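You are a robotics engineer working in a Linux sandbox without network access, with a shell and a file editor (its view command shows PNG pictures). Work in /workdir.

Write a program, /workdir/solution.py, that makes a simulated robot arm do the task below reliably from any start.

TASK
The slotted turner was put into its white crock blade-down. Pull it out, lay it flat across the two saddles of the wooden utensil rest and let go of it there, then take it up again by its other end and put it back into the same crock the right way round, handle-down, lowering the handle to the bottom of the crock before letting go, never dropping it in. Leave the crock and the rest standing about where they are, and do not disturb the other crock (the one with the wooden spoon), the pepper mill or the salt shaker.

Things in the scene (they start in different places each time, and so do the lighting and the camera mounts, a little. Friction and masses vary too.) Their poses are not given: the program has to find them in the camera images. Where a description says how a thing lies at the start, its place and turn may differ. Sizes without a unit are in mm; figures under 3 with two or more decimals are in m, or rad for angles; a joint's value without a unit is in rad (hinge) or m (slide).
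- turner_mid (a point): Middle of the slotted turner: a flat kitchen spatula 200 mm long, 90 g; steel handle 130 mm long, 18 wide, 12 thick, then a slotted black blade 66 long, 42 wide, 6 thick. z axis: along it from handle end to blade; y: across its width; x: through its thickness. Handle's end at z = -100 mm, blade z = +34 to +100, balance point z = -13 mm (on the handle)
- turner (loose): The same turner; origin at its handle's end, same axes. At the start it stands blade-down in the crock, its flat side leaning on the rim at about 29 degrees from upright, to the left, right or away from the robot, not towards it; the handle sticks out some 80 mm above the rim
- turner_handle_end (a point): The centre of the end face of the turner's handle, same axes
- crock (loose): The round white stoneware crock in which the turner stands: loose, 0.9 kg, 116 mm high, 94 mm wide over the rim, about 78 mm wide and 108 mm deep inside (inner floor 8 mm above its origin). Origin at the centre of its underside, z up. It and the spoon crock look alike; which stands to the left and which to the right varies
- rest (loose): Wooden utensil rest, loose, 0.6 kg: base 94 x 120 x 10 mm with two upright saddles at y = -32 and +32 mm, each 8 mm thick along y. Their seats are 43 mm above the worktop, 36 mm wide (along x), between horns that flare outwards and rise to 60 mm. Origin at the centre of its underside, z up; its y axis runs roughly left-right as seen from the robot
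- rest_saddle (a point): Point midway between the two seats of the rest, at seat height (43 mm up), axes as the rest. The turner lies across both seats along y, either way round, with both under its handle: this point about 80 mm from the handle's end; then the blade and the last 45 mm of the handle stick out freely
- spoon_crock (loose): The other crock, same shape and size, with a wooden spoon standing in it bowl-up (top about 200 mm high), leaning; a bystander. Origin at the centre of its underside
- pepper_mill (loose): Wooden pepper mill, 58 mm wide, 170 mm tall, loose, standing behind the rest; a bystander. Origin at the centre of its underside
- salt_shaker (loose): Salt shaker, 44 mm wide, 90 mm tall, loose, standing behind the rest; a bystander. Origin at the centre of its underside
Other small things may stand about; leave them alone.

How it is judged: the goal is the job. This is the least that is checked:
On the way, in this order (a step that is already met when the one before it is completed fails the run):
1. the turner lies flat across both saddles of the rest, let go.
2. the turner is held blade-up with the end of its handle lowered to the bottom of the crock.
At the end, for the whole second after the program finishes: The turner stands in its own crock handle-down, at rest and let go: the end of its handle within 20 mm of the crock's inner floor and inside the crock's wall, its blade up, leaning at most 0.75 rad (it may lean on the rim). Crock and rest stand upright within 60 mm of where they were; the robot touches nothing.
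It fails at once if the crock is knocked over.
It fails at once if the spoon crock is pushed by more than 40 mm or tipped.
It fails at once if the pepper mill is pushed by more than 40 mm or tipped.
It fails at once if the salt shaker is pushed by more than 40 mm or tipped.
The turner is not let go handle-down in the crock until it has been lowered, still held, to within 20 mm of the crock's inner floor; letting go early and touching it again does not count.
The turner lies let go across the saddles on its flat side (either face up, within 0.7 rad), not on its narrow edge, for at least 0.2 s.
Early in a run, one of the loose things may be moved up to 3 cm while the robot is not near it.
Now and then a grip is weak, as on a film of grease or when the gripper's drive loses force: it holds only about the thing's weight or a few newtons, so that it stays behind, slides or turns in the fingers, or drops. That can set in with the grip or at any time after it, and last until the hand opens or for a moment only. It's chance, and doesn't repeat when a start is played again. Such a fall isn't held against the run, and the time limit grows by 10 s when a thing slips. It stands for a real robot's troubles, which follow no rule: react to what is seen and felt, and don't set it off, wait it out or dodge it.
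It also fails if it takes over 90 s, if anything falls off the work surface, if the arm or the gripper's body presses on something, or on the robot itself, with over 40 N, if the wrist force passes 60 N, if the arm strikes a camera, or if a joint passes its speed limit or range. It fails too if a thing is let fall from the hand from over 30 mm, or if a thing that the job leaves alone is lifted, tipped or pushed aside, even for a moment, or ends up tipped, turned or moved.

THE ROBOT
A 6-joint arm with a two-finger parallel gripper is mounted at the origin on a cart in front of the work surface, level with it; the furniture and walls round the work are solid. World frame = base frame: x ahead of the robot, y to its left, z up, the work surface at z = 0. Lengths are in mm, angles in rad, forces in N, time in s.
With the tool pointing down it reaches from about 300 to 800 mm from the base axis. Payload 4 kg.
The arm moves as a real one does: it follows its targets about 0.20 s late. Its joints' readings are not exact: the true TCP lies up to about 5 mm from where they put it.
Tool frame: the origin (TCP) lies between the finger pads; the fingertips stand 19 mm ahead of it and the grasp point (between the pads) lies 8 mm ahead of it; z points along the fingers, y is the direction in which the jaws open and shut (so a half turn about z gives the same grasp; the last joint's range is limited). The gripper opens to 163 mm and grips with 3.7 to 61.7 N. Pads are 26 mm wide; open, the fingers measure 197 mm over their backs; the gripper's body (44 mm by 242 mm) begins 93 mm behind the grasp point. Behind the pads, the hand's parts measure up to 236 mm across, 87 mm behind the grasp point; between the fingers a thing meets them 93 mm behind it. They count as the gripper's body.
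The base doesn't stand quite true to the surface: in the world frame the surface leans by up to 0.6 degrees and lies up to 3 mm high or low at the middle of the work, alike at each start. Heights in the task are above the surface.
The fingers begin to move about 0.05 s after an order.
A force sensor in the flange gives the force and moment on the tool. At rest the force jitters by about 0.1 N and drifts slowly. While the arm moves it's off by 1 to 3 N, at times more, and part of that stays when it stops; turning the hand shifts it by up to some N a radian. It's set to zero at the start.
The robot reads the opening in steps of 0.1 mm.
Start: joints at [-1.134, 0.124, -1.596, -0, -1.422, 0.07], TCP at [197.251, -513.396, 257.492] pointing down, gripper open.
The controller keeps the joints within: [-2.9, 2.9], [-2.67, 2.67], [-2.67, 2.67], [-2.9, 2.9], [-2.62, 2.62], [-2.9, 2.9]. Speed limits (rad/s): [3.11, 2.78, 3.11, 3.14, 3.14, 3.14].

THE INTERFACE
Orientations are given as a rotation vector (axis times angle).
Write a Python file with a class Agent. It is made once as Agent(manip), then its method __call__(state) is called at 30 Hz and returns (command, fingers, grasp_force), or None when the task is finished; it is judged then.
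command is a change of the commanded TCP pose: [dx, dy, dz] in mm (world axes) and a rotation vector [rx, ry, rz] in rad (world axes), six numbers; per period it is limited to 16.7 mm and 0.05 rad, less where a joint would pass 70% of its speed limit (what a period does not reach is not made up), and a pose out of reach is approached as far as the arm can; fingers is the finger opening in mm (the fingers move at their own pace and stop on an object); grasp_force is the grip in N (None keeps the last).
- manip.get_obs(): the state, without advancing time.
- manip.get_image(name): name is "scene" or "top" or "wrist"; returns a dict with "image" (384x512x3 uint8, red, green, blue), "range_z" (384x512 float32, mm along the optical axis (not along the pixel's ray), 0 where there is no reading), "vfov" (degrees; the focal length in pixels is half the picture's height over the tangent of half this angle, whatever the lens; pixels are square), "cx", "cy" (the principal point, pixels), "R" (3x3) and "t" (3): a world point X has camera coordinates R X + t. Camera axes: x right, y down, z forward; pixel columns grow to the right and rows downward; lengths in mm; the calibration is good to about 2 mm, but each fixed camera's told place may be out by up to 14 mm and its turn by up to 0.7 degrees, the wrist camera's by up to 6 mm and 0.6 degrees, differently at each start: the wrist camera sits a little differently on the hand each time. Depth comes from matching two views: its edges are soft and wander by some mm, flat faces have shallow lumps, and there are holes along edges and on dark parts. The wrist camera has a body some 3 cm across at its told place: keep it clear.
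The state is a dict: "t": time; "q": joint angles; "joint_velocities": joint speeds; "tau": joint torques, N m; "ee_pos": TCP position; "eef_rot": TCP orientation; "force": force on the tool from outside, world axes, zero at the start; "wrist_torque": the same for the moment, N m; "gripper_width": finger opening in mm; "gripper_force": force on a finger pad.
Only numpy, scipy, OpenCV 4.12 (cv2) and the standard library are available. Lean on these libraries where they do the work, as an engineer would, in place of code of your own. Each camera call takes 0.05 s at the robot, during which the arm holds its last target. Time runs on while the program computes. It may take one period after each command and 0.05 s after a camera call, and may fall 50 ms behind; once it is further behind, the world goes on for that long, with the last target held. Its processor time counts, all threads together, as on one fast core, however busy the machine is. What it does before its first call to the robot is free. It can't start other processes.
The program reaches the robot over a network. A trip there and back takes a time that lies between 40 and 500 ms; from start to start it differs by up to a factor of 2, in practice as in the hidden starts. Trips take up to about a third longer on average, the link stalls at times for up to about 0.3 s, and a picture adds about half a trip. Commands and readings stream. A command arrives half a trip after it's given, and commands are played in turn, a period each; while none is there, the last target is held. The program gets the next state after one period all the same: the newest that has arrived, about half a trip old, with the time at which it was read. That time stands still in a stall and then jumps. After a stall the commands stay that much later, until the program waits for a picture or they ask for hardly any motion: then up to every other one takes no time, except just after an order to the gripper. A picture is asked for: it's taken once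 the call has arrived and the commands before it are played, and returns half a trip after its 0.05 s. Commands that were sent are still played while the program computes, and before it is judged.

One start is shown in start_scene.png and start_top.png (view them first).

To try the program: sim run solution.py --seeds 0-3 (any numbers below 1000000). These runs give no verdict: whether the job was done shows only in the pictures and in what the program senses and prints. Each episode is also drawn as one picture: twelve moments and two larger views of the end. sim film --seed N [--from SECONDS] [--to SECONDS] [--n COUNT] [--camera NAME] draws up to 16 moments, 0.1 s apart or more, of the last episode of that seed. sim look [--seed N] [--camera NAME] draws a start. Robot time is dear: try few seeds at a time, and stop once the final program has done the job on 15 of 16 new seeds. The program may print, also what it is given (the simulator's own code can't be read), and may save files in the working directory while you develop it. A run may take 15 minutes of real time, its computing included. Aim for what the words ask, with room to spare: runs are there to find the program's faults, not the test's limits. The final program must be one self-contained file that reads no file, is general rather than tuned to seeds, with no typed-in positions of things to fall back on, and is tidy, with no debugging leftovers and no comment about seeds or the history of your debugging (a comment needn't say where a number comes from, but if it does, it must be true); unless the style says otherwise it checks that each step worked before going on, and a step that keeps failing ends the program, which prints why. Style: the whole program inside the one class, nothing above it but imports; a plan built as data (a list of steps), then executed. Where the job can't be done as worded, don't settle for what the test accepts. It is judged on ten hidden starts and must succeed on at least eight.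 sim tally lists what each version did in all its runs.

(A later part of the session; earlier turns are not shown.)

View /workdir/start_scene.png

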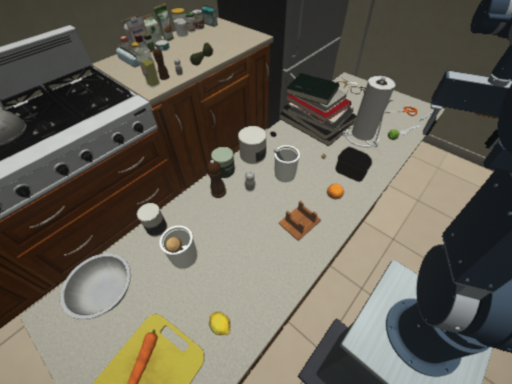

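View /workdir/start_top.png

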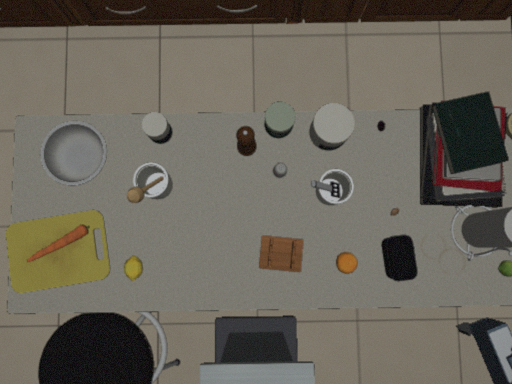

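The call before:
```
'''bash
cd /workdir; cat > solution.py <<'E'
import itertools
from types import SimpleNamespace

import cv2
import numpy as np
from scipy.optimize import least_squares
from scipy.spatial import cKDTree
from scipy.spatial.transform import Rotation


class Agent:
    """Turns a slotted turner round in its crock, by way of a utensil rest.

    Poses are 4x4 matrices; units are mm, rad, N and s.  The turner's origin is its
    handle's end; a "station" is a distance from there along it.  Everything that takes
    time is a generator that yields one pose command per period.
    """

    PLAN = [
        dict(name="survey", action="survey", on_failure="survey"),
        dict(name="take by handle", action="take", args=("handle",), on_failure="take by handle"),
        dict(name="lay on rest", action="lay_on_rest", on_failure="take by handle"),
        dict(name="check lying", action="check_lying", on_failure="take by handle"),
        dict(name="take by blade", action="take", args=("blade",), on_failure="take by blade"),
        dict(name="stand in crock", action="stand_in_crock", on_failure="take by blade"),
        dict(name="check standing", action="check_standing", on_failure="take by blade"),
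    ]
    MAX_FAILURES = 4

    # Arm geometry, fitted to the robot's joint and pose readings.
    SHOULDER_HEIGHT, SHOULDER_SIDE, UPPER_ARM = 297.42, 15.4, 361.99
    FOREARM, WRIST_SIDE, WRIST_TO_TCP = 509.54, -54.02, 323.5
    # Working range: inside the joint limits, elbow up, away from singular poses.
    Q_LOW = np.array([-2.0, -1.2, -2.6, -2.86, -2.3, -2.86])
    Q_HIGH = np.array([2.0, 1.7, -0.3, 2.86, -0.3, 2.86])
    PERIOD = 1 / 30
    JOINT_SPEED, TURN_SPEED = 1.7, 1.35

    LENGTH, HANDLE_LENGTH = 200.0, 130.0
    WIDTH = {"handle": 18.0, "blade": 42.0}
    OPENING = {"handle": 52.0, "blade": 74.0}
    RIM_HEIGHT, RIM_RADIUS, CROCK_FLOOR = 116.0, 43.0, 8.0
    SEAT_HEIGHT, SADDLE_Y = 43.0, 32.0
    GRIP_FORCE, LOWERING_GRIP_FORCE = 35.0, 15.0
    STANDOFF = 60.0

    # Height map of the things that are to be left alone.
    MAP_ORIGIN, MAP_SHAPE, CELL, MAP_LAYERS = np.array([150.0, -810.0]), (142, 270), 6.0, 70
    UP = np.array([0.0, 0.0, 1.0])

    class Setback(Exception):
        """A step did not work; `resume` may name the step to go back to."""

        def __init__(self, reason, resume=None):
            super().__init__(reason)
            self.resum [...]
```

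View /workdir/a.png

```text
survey 0.232532081 [621. 225.   0.] [438.05  -4.67   0.  ] [ 3.53 -2.51  3.12]
ik 9.636099695953249e-10 4.547473508864641e-13
reg [603. 231.   0.] [420.05   1.33   0.  ]
0.06 0.05 [614.01 230.97  -0.67] [440.39  -4.97  -2.48] [0.98 0.2 ] (array([607.47, 157.  , 185.54]), array([ 0.03,  0.5 , -0.87]), array([-1.  ,  0.06,  0.  ]), array([-0.89, 25.58, 12.84]))
    0.1 0.17 0.5 20.0 [[ 0.62  0.82 -1.14 -0.64 -1.77 -0.82]] [ 0.98 -0.    0.19]
0.07 0.07 [614.19 230.93  -0.67] [440.1   -5.2   -2.65] [0.98 0.2 ] (array([607.01, 156.8 , 185.82]), array([ 0.04,  0.5 , -0.87]), array([-1.  ,  0.06, -0.01]), array([ 0.35, 25.32, 13.14]))
    0.12 0.21 0.5 20.0 [[ 0.62  0.81 -1.15 -0.64 -1.76 -0.81]] [ 0.98 -0.    0.19]
0.04 0.07 [612.06 231.5   -0.79] [440.1   -5.2   -2.65] [0.98 0.2 ] (array([609.84, 157.32, 185.04]), array([ 0.02,  0.49, -0.87]), array([-1.  ,  0.08,  0.02]), array([ 2.08, 24.37, 11.85]))
    0.11 0.21 0.5 20.0 [[ 0.61  0.85 -1.09 -0.63 -1.8  -0.83]] [ 0.98 -0.    0.19]
0.06 0.05 [612.06 231.5   -0.79] [440.1   -5.2   -2.65] [0.98 0.2 ] None
0.06 0.02 [612.06 231.5   -0.79] [435.55  -4.16  -0.72] [0.98 0.21] None
survey 0.20435852600000004 [ 597. -279.    0.] [490.5   16.06   0.  ] [2.54 3.44 1.97]
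ik 1.5763468308449546e-10 4.547473508864641e-13
reg [ 609. -297.    0.] [502.5   -1.94   0.  ]
0.07 0.05 [ 606.97 -290.78   -0.17] [498.51  -1.72  -0.11] [-0.97  0.26] (array([ 613.06, -215.14,  186.53]), array([-0.04, -0.49, -0.87]), array([-0.06,  0.87, -0.49]), array([ -1.66, -22.06,  12.36]))
    0.11 0.11 0.34339399072452054 20.0 [[-0.64  0.01 -2.28  2.1  -0.52  0.23]] [0.93 0.   0.36]
0.06 0.05 [ 607.   -290.95   -0.16] [498.9   -1.95  -0.09] [-0.97  0.26] (array([ 612.63, -214.1 ,  188.43]), array([-0.03, -0.49, -0.87]), array([-0.02,  0.87, -0.49]), array([  0.11, -21.01,  14.26]))
    0.11 0.11 0.322062489123569 20.0 [[-0.63  0.01 -2.31  2.25 -0.54  0.11]] [0.93 0.   0.36]
0.03 0.05 [ 605.92 -290.24   -0.19] [498.9   -1.95  -0.09] [-0.97  0.26] (array([ 613.08, -214.26,  190.23]), array([-0.03, -0.5 , -0.86]), array([-0.96, -0.22,  0.16]), array([  1.18, -24.29,  17.48]))
    0.1 0.13 0.056734703972207146 20.0 [[-0.45  0.91 -0.76  0.34 -1.93  0.98]] [0.87 0.   0.5 ]
0.07 0.03 [ 605.92 -290.24   -0.19] [498.9   -1.95  -0.09] [-0.97  0.26] None
0.08 0.02 [ 605.92 -290.24   -0.19] [503.66   1.09  -0.07] [-0.97  0.26] None
```

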